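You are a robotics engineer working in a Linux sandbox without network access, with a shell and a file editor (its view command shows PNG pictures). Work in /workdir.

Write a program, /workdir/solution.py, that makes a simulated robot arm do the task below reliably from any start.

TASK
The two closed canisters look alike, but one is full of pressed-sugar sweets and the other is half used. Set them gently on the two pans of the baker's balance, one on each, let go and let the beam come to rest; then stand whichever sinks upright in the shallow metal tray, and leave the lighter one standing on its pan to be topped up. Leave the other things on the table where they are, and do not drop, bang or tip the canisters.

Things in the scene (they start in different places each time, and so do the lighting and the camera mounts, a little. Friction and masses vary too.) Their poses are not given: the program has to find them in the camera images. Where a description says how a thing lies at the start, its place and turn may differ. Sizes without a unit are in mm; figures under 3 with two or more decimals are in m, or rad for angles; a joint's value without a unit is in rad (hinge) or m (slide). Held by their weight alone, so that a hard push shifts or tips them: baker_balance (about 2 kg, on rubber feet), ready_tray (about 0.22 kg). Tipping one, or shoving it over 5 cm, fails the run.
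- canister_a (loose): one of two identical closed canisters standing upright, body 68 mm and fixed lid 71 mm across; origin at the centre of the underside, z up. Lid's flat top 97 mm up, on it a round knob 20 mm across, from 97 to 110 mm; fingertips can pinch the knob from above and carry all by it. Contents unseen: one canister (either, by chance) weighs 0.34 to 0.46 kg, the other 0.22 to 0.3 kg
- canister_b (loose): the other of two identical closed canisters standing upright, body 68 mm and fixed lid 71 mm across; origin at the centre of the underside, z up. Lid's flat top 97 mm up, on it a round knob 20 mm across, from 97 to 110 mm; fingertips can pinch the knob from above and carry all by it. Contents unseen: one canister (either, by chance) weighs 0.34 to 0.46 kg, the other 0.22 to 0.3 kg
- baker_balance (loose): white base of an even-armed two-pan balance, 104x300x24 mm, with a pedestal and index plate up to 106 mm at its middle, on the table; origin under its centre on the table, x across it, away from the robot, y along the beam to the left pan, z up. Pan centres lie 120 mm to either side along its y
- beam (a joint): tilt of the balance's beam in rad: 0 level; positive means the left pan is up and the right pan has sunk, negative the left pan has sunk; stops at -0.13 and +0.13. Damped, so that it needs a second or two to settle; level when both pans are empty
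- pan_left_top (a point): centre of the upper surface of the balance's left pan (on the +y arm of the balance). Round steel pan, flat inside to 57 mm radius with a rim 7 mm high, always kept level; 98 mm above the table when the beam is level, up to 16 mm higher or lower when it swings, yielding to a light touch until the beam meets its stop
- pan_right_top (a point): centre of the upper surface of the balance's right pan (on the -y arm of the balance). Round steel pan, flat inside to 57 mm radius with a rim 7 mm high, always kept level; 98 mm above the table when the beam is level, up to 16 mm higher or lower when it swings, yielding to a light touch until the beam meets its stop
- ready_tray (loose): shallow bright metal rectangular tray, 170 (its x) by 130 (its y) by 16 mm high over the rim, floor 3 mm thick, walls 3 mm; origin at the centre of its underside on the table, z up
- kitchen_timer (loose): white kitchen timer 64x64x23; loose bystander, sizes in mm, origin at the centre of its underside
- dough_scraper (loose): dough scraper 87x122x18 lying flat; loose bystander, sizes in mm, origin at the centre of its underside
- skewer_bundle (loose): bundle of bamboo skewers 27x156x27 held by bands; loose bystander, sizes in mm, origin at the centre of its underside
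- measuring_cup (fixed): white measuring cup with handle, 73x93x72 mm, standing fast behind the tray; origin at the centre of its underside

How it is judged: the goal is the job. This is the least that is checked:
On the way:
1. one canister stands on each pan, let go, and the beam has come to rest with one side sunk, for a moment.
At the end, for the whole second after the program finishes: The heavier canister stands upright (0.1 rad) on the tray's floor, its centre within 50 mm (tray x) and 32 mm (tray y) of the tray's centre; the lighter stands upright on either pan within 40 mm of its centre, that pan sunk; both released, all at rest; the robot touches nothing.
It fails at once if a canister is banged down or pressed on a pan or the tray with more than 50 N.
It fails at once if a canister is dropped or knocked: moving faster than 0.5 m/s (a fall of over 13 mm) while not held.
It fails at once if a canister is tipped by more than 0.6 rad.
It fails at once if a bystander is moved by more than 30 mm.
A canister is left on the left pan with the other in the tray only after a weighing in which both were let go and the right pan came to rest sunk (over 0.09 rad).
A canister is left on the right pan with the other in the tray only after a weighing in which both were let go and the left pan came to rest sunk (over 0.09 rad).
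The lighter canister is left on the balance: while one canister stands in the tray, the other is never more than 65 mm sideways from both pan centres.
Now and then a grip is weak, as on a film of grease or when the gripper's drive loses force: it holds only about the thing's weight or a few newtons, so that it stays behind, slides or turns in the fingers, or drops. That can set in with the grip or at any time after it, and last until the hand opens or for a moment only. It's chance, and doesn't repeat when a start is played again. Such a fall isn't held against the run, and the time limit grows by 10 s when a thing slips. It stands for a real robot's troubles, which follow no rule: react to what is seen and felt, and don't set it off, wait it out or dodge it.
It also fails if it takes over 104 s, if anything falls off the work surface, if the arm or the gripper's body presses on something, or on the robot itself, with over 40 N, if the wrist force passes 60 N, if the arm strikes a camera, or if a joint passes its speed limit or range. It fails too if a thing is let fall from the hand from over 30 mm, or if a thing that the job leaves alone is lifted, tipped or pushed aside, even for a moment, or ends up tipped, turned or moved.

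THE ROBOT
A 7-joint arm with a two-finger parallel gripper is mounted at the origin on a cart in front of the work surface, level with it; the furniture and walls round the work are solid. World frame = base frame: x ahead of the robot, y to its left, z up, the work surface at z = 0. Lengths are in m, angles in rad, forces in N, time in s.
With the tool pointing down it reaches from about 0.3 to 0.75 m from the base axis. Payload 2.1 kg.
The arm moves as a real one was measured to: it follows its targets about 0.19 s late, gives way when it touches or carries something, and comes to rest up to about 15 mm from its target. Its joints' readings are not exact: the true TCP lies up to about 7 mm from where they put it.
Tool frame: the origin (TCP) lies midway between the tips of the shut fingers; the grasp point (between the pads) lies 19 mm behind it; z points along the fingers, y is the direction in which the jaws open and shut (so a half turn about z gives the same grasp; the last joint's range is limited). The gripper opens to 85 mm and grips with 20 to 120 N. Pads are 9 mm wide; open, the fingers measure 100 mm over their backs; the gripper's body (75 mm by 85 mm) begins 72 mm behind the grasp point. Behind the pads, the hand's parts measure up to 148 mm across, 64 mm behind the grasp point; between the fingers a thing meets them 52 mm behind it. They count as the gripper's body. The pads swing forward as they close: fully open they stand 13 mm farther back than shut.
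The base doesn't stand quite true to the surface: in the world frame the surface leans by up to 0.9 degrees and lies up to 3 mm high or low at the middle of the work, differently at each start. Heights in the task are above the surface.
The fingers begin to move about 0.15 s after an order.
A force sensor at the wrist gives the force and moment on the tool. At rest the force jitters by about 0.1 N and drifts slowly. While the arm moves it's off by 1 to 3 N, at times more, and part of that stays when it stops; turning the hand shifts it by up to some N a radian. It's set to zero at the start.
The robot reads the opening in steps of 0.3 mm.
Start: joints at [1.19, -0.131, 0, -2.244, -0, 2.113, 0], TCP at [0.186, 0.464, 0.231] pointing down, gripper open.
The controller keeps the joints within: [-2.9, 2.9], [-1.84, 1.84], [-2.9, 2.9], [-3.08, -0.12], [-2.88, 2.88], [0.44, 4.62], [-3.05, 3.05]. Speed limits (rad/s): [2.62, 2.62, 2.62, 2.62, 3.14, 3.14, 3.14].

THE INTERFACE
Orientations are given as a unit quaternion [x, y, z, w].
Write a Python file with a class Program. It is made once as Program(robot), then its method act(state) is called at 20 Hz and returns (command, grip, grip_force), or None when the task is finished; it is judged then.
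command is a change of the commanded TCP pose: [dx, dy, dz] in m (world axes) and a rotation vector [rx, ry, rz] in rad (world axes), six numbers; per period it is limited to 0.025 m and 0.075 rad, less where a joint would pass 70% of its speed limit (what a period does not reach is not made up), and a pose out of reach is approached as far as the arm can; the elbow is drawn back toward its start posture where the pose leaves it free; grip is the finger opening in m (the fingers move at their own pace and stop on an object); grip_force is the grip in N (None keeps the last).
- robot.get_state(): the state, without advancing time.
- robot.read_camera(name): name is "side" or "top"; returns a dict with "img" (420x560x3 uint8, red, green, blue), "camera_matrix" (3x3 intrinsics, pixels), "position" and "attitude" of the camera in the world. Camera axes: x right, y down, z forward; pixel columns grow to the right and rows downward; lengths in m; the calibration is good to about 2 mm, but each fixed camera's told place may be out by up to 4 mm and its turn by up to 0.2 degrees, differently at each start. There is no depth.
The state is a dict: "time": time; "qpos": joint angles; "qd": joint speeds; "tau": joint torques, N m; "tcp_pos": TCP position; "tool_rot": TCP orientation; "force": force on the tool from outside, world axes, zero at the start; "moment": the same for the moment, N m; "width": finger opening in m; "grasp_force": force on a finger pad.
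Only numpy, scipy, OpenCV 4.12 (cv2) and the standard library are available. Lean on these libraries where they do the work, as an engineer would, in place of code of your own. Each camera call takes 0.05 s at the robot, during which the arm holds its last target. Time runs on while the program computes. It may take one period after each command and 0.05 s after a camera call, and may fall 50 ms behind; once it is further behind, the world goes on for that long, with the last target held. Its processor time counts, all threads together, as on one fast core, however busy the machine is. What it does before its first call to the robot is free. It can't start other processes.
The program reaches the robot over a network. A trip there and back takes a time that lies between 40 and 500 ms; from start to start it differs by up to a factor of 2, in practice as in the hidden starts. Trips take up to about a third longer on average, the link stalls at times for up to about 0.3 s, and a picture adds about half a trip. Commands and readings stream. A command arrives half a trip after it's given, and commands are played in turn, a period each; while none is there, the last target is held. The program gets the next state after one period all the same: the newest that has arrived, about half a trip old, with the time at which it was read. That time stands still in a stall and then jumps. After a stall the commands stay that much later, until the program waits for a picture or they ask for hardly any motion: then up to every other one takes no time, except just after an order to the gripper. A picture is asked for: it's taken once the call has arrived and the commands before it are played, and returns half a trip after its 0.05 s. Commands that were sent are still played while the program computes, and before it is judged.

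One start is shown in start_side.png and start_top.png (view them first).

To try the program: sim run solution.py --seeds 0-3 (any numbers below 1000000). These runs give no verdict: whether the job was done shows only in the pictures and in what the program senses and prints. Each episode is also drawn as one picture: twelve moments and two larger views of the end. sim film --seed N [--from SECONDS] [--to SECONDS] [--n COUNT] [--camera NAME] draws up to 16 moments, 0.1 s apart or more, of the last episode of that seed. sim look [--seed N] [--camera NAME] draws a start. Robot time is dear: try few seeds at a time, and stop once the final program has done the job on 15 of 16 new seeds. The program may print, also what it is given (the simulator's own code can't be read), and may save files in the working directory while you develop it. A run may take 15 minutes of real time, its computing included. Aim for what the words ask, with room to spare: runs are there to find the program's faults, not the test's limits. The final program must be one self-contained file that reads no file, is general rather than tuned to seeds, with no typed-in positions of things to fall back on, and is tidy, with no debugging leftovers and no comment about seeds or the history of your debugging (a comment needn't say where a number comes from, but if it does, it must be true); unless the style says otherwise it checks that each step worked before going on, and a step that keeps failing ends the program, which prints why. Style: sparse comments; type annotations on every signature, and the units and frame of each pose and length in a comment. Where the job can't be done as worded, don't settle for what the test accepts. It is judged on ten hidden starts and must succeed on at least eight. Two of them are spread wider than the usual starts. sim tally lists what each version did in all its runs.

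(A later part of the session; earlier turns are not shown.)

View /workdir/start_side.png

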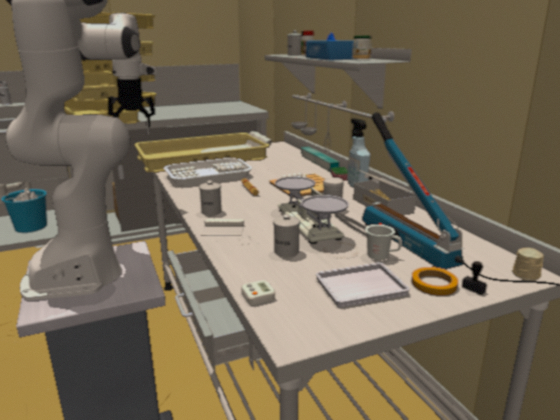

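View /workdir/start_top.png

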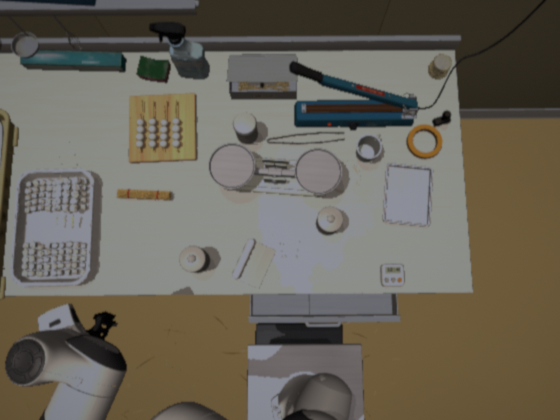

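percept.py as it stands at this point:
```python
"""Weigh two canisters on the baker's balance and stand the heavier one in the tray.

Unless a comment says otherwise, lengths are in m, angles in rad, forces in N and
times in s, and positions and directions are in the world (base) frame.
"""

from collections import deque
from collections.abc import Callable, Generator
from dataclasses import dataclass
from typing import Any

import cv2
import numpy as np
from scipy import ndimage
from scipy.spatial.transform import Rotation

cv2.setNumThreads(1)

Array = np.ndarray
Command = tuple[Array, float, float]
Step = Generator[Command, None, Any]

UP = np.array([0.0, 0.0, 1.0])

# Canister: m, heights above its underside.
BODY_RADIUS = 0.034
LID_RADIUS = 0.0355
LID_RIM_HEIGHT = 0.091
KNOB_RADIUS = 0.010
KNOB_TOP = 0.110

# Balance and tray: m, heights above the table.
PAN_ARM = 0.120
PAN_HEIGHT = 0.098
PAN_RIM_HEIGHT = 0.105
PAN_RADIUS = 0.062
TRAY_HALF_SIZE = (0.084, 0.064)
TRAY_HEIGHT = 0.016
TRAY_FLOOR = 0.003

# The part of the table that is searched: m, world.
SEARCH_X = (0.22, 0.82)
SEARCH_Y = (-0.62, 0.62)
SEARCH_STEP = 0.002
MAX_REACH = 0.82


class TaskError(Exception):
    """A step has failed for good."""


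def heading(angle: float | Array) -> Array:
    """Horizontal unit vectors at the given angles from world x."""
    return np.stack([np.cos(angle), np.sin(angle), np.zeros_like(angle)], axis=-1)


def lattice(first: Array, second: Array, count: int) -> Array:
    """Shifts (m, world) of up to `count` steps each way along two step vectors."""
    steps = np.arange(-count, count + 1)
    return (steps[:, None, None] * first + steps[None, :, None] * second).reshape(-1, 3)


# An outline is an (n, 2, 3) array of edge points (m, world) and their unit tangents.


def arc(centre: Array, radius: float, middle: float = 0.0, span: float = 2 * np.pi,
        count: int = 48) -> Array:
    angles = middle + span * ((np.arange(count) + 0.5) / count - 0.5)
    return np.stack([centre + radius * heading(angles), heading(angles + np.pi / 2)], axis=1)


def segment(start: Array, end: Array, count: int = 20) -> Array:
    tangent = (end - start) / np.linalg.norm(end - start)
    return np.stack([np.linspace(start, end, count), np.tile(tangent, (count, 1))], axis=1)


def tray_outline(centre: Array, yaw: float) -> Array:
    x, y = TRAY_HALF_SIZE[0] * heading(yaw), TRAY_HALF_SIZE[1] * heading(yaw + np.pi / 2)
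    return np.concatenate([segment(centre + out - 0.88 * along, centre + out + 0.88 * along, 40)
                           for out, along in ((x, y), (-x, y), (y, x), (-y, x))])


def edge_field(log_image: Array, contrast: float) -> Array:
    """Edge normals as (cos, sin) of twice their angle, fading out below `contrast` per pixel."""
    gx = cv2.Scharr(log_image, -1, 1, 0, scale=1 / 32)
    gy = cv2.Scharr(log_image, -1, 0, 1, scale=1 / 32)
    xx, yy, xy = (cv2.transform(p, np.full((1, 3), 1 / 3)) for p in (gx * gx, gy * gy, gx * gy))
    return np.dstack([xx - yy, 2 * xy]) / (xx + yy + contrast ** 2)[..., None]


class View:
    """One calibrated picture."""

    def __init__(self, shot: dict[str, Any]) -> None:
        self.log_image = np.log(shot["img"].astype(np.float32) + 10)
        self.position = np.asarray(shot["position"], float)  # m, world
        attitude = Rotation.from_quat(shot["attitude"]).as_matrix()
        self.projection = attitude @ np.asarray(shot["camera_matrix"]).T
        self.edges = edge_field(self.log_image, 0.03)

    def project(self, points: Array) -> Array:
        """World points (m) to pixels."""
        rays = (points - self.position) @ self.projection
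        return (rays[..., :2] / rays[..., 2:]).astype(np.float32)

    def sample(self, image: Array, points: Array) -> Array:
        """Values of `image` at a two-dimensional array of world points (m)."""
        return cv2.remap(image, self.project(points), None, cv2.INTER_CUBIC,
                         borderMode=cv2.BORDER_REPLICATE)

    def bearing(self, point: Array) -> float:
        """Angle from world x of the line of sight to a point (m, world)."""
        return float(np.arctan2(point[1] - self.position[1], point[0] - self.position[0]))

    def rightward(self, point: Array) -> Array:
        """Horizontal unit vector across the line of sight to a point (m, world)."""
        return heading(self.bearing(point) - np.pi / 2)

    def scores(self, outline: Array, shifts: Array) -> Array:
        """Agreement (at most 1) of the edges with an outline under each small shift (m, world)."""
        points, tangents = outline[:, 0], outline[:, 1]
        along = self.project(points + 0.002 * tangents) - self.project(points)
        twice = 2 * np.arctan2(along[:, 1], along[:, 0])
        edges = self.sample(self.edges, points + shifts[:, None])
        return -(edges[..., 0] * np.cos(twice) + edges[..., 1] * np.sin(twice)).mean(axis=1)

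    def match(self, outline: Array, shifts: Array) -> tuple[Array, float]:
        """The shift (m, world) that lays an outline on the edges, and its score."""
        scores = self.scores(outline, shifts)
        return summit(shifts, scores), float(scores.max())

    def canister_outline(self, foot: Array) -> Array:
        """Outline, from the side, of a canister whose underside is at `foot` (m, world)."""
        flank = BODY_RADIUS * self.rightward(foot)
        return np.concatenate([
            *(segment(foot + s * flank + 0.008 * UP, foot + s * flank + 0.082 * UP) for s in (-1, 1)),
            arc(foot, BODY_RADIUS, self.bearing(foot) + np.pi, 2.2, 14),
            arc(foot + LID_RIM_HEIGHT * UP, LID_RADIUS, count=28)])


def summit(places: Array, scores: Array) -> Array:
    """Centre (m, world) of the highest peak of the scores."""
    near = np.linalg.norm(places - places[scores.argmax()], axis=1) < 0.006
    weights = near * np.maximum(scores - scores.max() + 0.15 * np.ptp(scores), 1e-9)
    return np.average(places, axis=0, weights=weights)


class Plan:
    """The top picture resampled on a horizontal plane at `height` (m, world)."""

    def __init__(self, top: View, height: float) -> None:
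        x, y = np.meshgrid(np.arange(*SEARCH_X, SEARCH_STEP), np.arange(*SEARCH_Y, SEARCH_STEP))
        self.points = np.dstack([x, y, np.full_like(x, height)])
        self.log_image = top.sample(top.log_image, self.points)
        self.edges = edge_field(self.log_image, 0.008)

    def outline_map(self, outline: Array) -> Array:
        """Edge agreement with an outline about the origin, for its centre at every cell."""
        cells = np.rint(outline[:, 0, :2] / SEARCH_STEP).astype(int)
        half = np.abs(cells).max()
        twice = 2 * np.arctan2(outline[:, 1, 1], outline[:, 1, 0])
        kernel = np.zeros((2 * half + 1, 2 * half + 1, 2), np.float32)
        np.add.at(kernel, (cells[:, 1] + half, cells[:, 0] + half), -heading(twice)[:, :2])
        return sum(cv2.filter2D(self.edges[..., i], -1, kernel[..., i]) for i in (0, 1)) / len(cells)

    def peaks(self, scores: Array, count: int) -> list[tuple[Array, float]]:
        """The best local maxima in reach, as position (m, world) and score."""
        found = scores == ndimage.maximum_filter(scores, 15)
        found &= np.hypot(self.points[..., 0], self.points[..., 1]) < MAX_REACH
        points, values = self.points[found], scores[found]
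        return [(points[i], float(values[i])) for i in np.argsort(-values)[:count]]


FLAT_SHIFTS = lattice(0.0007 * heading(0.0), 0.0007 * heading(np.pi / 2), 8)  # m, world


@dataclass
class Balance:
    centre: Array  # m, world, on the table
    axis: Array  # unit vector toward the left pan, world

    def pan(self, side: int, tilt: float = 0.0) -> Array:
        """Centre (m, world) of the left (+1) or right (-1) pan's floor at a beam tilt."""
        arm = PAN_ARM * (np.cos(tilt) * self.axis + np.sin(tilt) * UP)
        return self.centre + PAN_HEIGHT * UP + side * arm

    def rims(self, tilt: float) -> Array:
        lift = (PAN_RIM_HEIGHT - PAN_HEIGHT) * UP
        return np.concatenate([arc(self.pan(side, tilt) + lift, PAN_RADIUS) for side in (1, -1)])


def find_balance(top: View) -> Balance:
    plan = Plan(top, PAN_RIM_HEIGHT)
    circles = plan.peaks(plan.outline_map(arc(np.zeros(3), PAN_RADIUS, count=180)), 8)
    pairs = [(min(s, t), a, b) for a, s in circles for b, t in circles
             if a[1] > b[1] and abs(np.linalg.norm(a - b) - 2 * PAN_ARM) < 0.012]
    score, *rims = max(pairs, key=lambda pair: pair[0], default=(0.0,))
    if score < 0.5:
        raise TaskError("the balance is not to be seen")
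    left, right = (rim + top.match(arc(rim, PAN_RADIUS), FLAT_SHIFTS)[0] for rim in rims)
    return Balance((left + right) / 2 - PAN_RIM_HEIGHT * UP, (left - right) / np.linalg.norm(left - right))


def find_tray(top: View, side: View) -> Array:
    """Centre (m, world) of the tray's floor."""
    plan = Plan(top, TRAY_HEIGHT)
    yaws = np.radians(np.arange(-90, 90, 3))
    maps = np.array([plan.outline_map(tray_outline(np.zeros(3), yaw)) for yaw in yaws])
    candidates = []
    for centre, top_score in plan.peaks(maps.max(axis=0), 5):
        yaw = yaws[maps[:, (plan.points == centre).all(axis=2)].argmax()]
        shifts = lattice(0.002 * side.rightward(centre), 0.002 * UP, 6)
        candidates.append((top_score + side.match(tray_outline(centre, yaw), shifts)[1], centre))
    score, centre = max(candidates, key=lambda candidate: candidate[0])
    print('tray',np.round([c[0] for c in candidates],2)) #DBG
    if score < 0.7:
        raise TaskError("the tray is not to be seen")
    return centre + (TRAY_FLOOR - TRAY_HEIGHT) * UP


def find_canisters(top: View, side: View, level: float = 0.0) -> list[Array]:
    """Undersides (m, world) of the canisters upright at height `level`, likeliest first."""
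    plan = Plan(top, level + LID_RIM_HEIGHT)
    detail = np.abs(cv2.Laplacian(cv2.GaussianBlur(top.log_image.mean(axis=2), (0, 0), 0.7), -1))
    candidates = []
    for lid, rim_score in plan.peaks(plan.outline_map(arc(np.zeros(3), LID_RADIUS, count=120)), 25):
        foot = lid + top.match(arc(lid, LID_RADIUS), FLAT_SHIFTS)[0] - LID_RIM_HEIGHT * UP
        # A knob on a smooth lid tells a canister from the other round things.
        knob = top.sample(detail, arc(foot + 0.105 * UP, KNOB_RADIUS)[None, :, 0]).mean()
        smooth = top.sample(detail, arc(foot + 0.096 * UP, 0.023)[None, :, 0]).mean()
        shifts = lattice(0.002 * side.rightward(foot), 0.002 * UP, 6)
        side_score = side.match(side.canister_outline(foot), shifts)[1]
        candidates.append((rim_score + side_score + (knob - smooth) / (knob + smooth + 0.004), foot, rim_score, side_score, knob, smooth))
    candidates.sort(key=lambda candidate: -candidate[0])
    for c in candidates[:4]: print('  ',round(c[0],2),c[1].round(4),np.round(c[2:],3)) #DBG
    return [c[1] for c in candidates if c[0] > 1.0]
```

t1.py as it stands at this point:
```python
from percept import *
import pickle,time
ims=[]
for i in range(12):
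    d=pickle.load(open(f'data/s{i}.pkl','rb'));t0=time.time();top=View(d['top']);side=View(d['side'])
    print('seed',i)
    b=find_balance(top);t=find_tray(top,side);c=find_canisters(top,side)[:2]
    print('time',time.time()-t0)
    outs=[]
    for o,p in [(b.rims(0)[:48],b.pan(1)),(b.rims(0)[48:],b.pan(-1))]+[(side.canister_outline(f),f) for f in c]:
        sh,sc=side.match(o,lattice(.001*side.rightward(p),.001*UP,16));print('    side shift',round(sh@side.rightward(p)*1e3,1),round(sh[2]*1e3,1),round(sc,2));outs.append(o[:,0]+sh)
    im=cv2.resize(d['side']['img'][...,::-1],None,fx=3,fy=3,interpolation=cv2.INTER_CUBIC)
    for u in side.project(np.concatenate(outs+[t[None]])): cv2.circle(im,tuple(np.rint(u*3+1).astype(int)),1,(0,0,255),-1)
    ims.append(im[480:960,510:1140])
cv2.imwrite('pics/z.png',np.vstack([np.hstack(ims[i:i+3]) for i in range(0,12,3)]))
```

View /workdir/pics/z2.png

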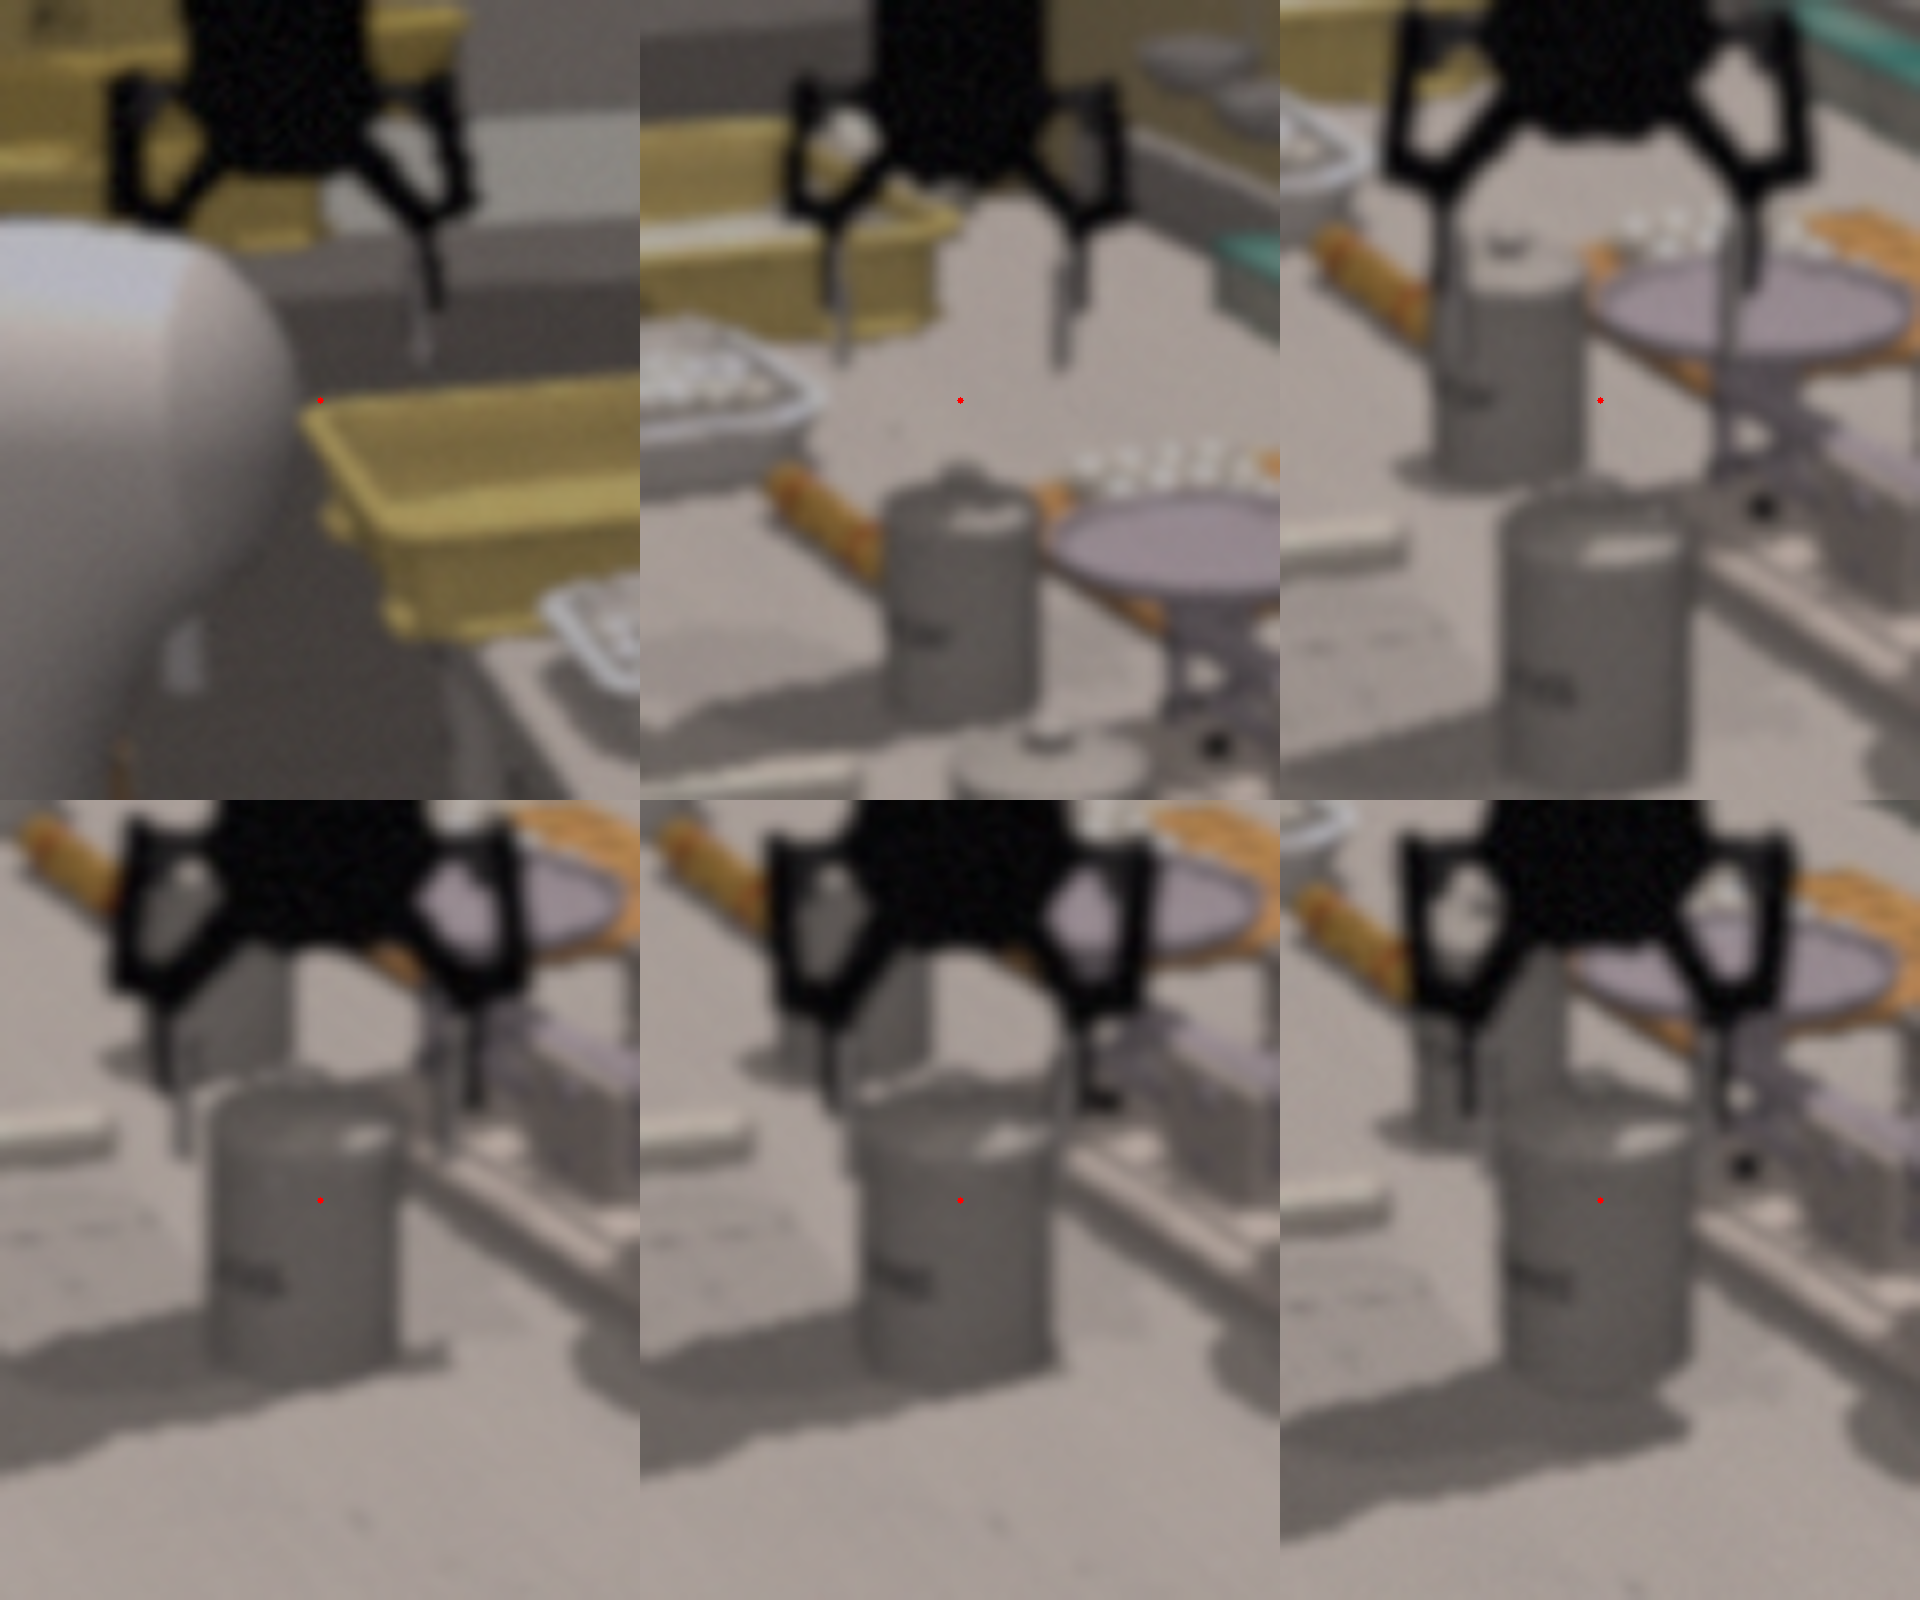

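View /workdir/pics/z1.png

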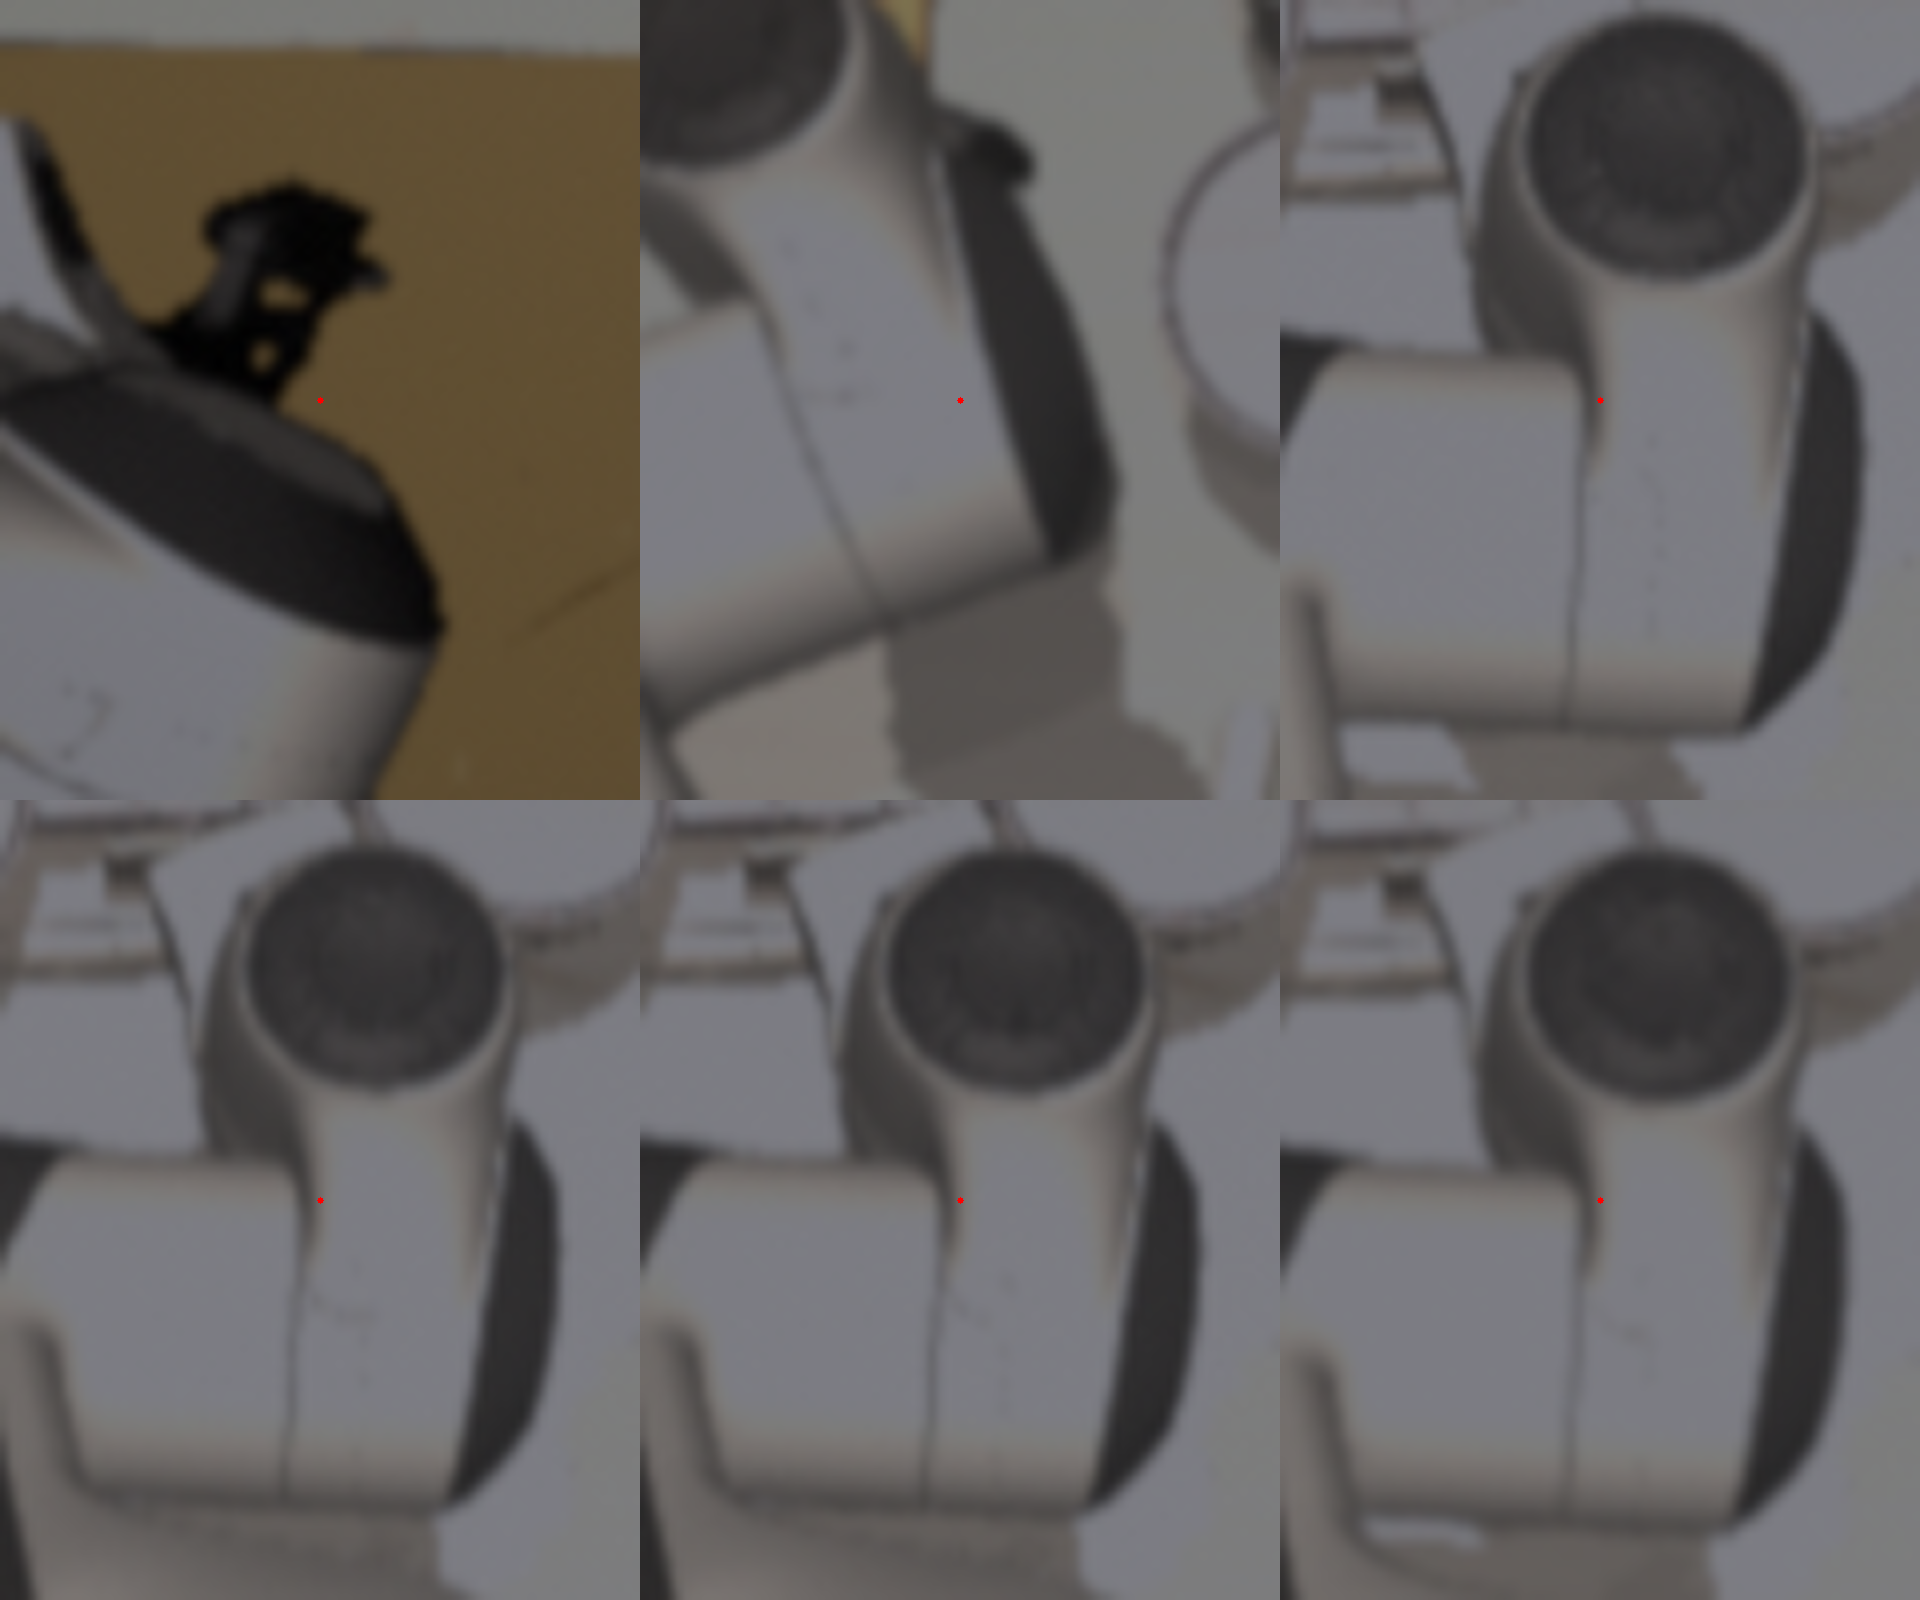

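```bash
cd /workdir; python3 - <<'E'
s=open('percept.py').read()
s=s.replace('''def edge_field(log_image: Array, contrast: float) -> Array:
    """Edge normals as (cos, sin) of twice their angle, fading out below `contrast` per pixel."""''','''def edge_field(log_image: Array, contrast: float) -> Array:
    """Edge normals as (cos, sin) of twice their angle, fading out below `contrast` per pixel."""''')
s=s.replace('''    xx, yy, xy = (cv2.transform(p, np.full((1, 3), 1 / 3)) for p in (gx * gx, gy * gy, gx * gy))
''','''    # The blur merges the two flanks of a thin rim into one line.
    xx, yy, xy = (cv2.GaussianBlur(cv2.transform(product, np.full((1, 3), 1 / 3)), (0, 0), 0.8)
                  for product in (gx * gx, gy * gy, gx * gy))
''')
s=s.replace("edge_field(self.log_image, 0.03)","edge_field(self.log_image, 0.04)").replace("edge_field(self.log_image, 0.008)","edge_field(self.log_image, 0.012)")
open('percept.py','w').write(s)
E
cat > t2.py <<'E'
from percept import *
import pickle
R=np.arange(.058,.068,.001);A=[];B=[];C=[];T=[]
for i in range(12):
    d=pickle.load(open(f'data/s{i}.pkl','rb'));top=View(d['top']);side=View(d['side']);b=find_balance(top)
    for s in (1,-1):
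        p=b.pan(s)+.007*UP
        A.append([top.match(arc(p,r),FLAT_SHIFTS)[1] for r in R]);B.append([side.match(arc(p,r),lattice(.001*side.rightward(p),.001*UP,16))[1] for r in R])
print(R,np.mean(A,0).round(3),np.mean(B,0).round(3),sep='\n')
E
python3 t2.py; python3 t1.py
```

```text
[0.058 0.059 0.06  0.061 0.062 0.063 0.064 0.065 0.066 0.067 0.068]
[0.804 0.803 0.803 0.804 0.8   0.787 0.765 0.739 0.716 0.686 0.645]
[0.708 0.706 0.703 0.698 0.69  0.679 0.666 0.651 0.634 0.615 0.596]
seed 0
tray [1.49 0.98 1.05 0.91 0.96]
   2.23 [0.4411 0.2588 0.    ] [0.75  0.713 0.047 0.004]
   2.01 [ 0.69   -0.1798  0.    ] [0.808 0.39  0.059 0.004]
   1.37 [0.4319 0.2327 0.    ] [0.57  0.723 0.055 0.047]
   1.25 [ 0.6046 -0.2486  0.    ] [0.827 0.359 0.04  0.035]
time 0.9921183586120605
    side shift -7.3 3.5 0.76
    side shift 3.4 -7.6 0.72
    side shift -4.2 -4.8 0.71
    side shift -4.5 -4.9 0.39
seed 1
tray [1.74 0.9  1.06 0.79 0.85]
   2.36 [ 0.4198 -0.007   0.    ] [0.859 0.684 0.051 0.003]
   2.24 [0.5779 0.3088 0.    ] [0.823 0.578 0.056 0.003]
   0.96 [ 0.6679 -0.1428  0.    ] [0.837 0.103 0.058 0.056]
   0.82 [0.7396 0.164  0.    ] [0.527 0.194 0.049 0.039]
time 0.9252433776855469
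    side shift 4.1 2.1 0.69
    side shift 9.1 -15.1 0.54
    side shift 7.3 -2.9 0.69
    side shift 6.6 -4.5 0.58
seed 2
tray [1.56 0.94 0.93 0.97 0.96]
   2.33 [0.4028 0.3154 0.    ] [0.768 0.737 0.068 0.005]
   2.06 [0.6307 0.005  0.    ] [0.808 0.523 0.053 0.007]
   1.27 [ 0.6658 -0.101   0.    ] [0.879 0.282 0.06  0.048]
   1.16 [ 0.6475 -0.1296  0.    ] [0.535 0.282 0.087 0.042]
time 0.9306182861328125
    side shift -8.7 3.8 0.75
    side shift -5.5 -10.6 0.79
    side shift -4.4 2.5 0.74
    side shift -6.9 2.0 0.53
seed 3
tray [1.71 1.01 1.17 1.09 1.03]
   2.08 [0.4751 0.0116 0.    ] [0.907 0.658 0.026 0.007]
   1.91 [0.6195 0.3362 0.    ] [0.802 0.378 0.046 0.006]
   1.34 [ 0.6516 -0.2045  0.    ] [0.837 0.382 0.065 0.05 ]
   1.16 [0.7383 0.1548 0.    ] [0.676 0.331 0.05  0.036]
time 0.9487004280090332
    side shift -2.2 -9.8 0.75
    side shift -3.2 -2.6 0.65
    side shift 2.1 -6.1 0.66
    side shift -1.6 -3.2 0.38
seed 4
tray [1.72 1.27 1.16 0.89 0.98]
   2.32 [ 0.5234 -0.0583  0.    ] [0.81  0.703 0.038 0.002]
   2.28 [0.4501 0.3722 0.    ] [0.746 0.717 0.041 0.002]
   1.29 [ 0.6144 -0.2128  0.    ] [0.851 0.361 0.074 0.063]
   0.93 [0.7386 0.1591 0.    ] [0.573 0.259 0.055 0.045]
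time 0.9405443668365479
    side shift -1.0 -10.6 0.69
    side shift 4.7 5.8 0.73
    side shift 1.1 -0.7 0.71
    side shift 0.9 -0.3 0.72
seed 5
tray [1.77 0.99 0.94 1.07 1.08]
   2.33 [0.5061 0.0714 0.    ] [0.843 0.682 0.039 0.002]
   2.19 [0.4792 0.4365 0.    ] [0.822 0.587 0.037 0.003]
   1.28 [ 0.6232 -0.2001  0.    ] [0.848 0.478 0.078 0.085]
   0.8 [0.7419 0.1628 0.    ] [0.59  0.376 0.052 0.074]
time 0.936124324798584
    side shift -0.3 -6.0 0.72
    side shift -1.2 5.1 0.77
    side shift -3.6 1.8 0.68
    side shift -3.5 1.5 0.59
seed 6
tray [1.78 1.05 0.82 1.02 0.99]
   2.4 [ 0.4905 -0.0188  0.    ] [0.829 0.729 0.054 0.003]
   2.11 [0.5781 0.274  0.    ] [0.773 0.539 0.038 0.002]
   1.23 [ 0.6252 -0.2702  0.    ] [0.845 0.398 0.042 0.043]
   1.07 [0.7439 0.1583 0.    ] [0.558 0.354 0.049 0.035]
time 0.9556105136871338
    side shift 3.8 2.1 0.71
    side shift 3.7 2.1 0.75
    side shift -2.3 4.0 0.73
    side shift -0.2 3.9 0.54
seed 7
tray [1.78 0.88 0.82 0.86 0.85]
   2.36 [0.3928 0.2226 0.    ] [0.861 0.761 0.038 0.004]
   2.1 [ 0.6686 -0.0825  0.    ] [0.825 0.525 0.038 0.004]
   1.32 [0.7442 0.162  0.    ] [0.632 0.574 0.062 0.049]
   1.26 [ 0.6238 -0.2219  0.    ] [0.858 0.341 0.074 0.065]
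time 0.9486541748046875
    side shift -7.0 -6.8 0.74
    side shift -5.3 4.4 0.77
    side shift -5.0 1.8 0.76
    side shift -7.1 0.5 0.53
seed 8
tray [1.79 0.92 1.11 0.9  0.68]
   2.41 [0.3574 0.3121 0.    ] [0.812 0.782 0.046 0.003]
   2.1 [ 0.6518 -0.0177  0.    ] [0.814 0.479 0.046 0.003]
   1.13 [ 0.6899 -0.1624  0.    ] [0.877 0.291 0.055 0.059]
   0.93 [0.6907 0.3383 0.    ] [0.393 0.076 0.057 0.02 ]
time 0.9254045486450195
    side shift 0.3 -11.3 0.66
    side shift 4.6 -0.6 0.7
    side shift 4.1 -6.1 0.78
    side shift 3.1 -6.7 0.48
seed 9
tray [1.83 0.96 0.7  0.83 1.11]
   2.25 [ 0.4543 -0.0794  0.    ] [0.825 0.622 0.056 0.004]
   1.81 [0.5228 0.3194 0.    ] [0.728 0.248 0.063 0.004]
   1.11 [ 0.6367 -0.1418  0.    ] [0.729 0.058 0.11  0.055]
   1.1 [0.7464 0.1607 0.    ] [0.554 0.474 0.06  0.051]
time 0.9077057838439941
    side shift -12.7 2.0 0.69
    side shift -4.0 -13.5 0.72
    side shift -9.5 -3.2 0.63
    side shift -13.0 -2.1 0.26
seed 10
tray [1.52 1.07 0.88 0.8  0.78]
   2.12 [ 0.4289 -0.0093  0.    ] [0.872 0.583 0.031 0.005]
   2.06 [0.4973 0.3837 0.    ] [0.849 0.533 0.036 0.005]
   1.35 [ 0.6559 -0.1901  0.    ] [0.842 0.269 0.06  0.037]
   1.03 [0.7437 0.1662 0.    ] [0.598 0.356 0.043 0.037]
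time 0.8910951614379883
    side shift -10.5 9.3 0.57
    side shift -0.8 -8.3 0.43
    side shift -2.6 4.0 0.58
    side shift -5.0 4.7 0.54
seed 11
tray [1.65 1.01 1.04 1.13 1.  ]
   2.01 [ 0.3944 -0.224   0.    ] [0.78  0.604 0.035 0.007]
   2.0 [0.4063 0.2559 0.    ] [0.693 0.659 0.046 0.008]
   1.32 [ 0.5916 -0.3321  0.    ] [0.861 0.305 0.049 0.036]
   0.8 [ 0.3646 -0.0845  0.    ] [0.582 0.246 0.059 0.062]
time 0.9165670871734619
    side shift 6.1 1.7 0.65
    side shift 3.1 -0.2 0.59
    side shift 4.3 2.0 0.6
    side shift 5.2 -0.1 0.66
```

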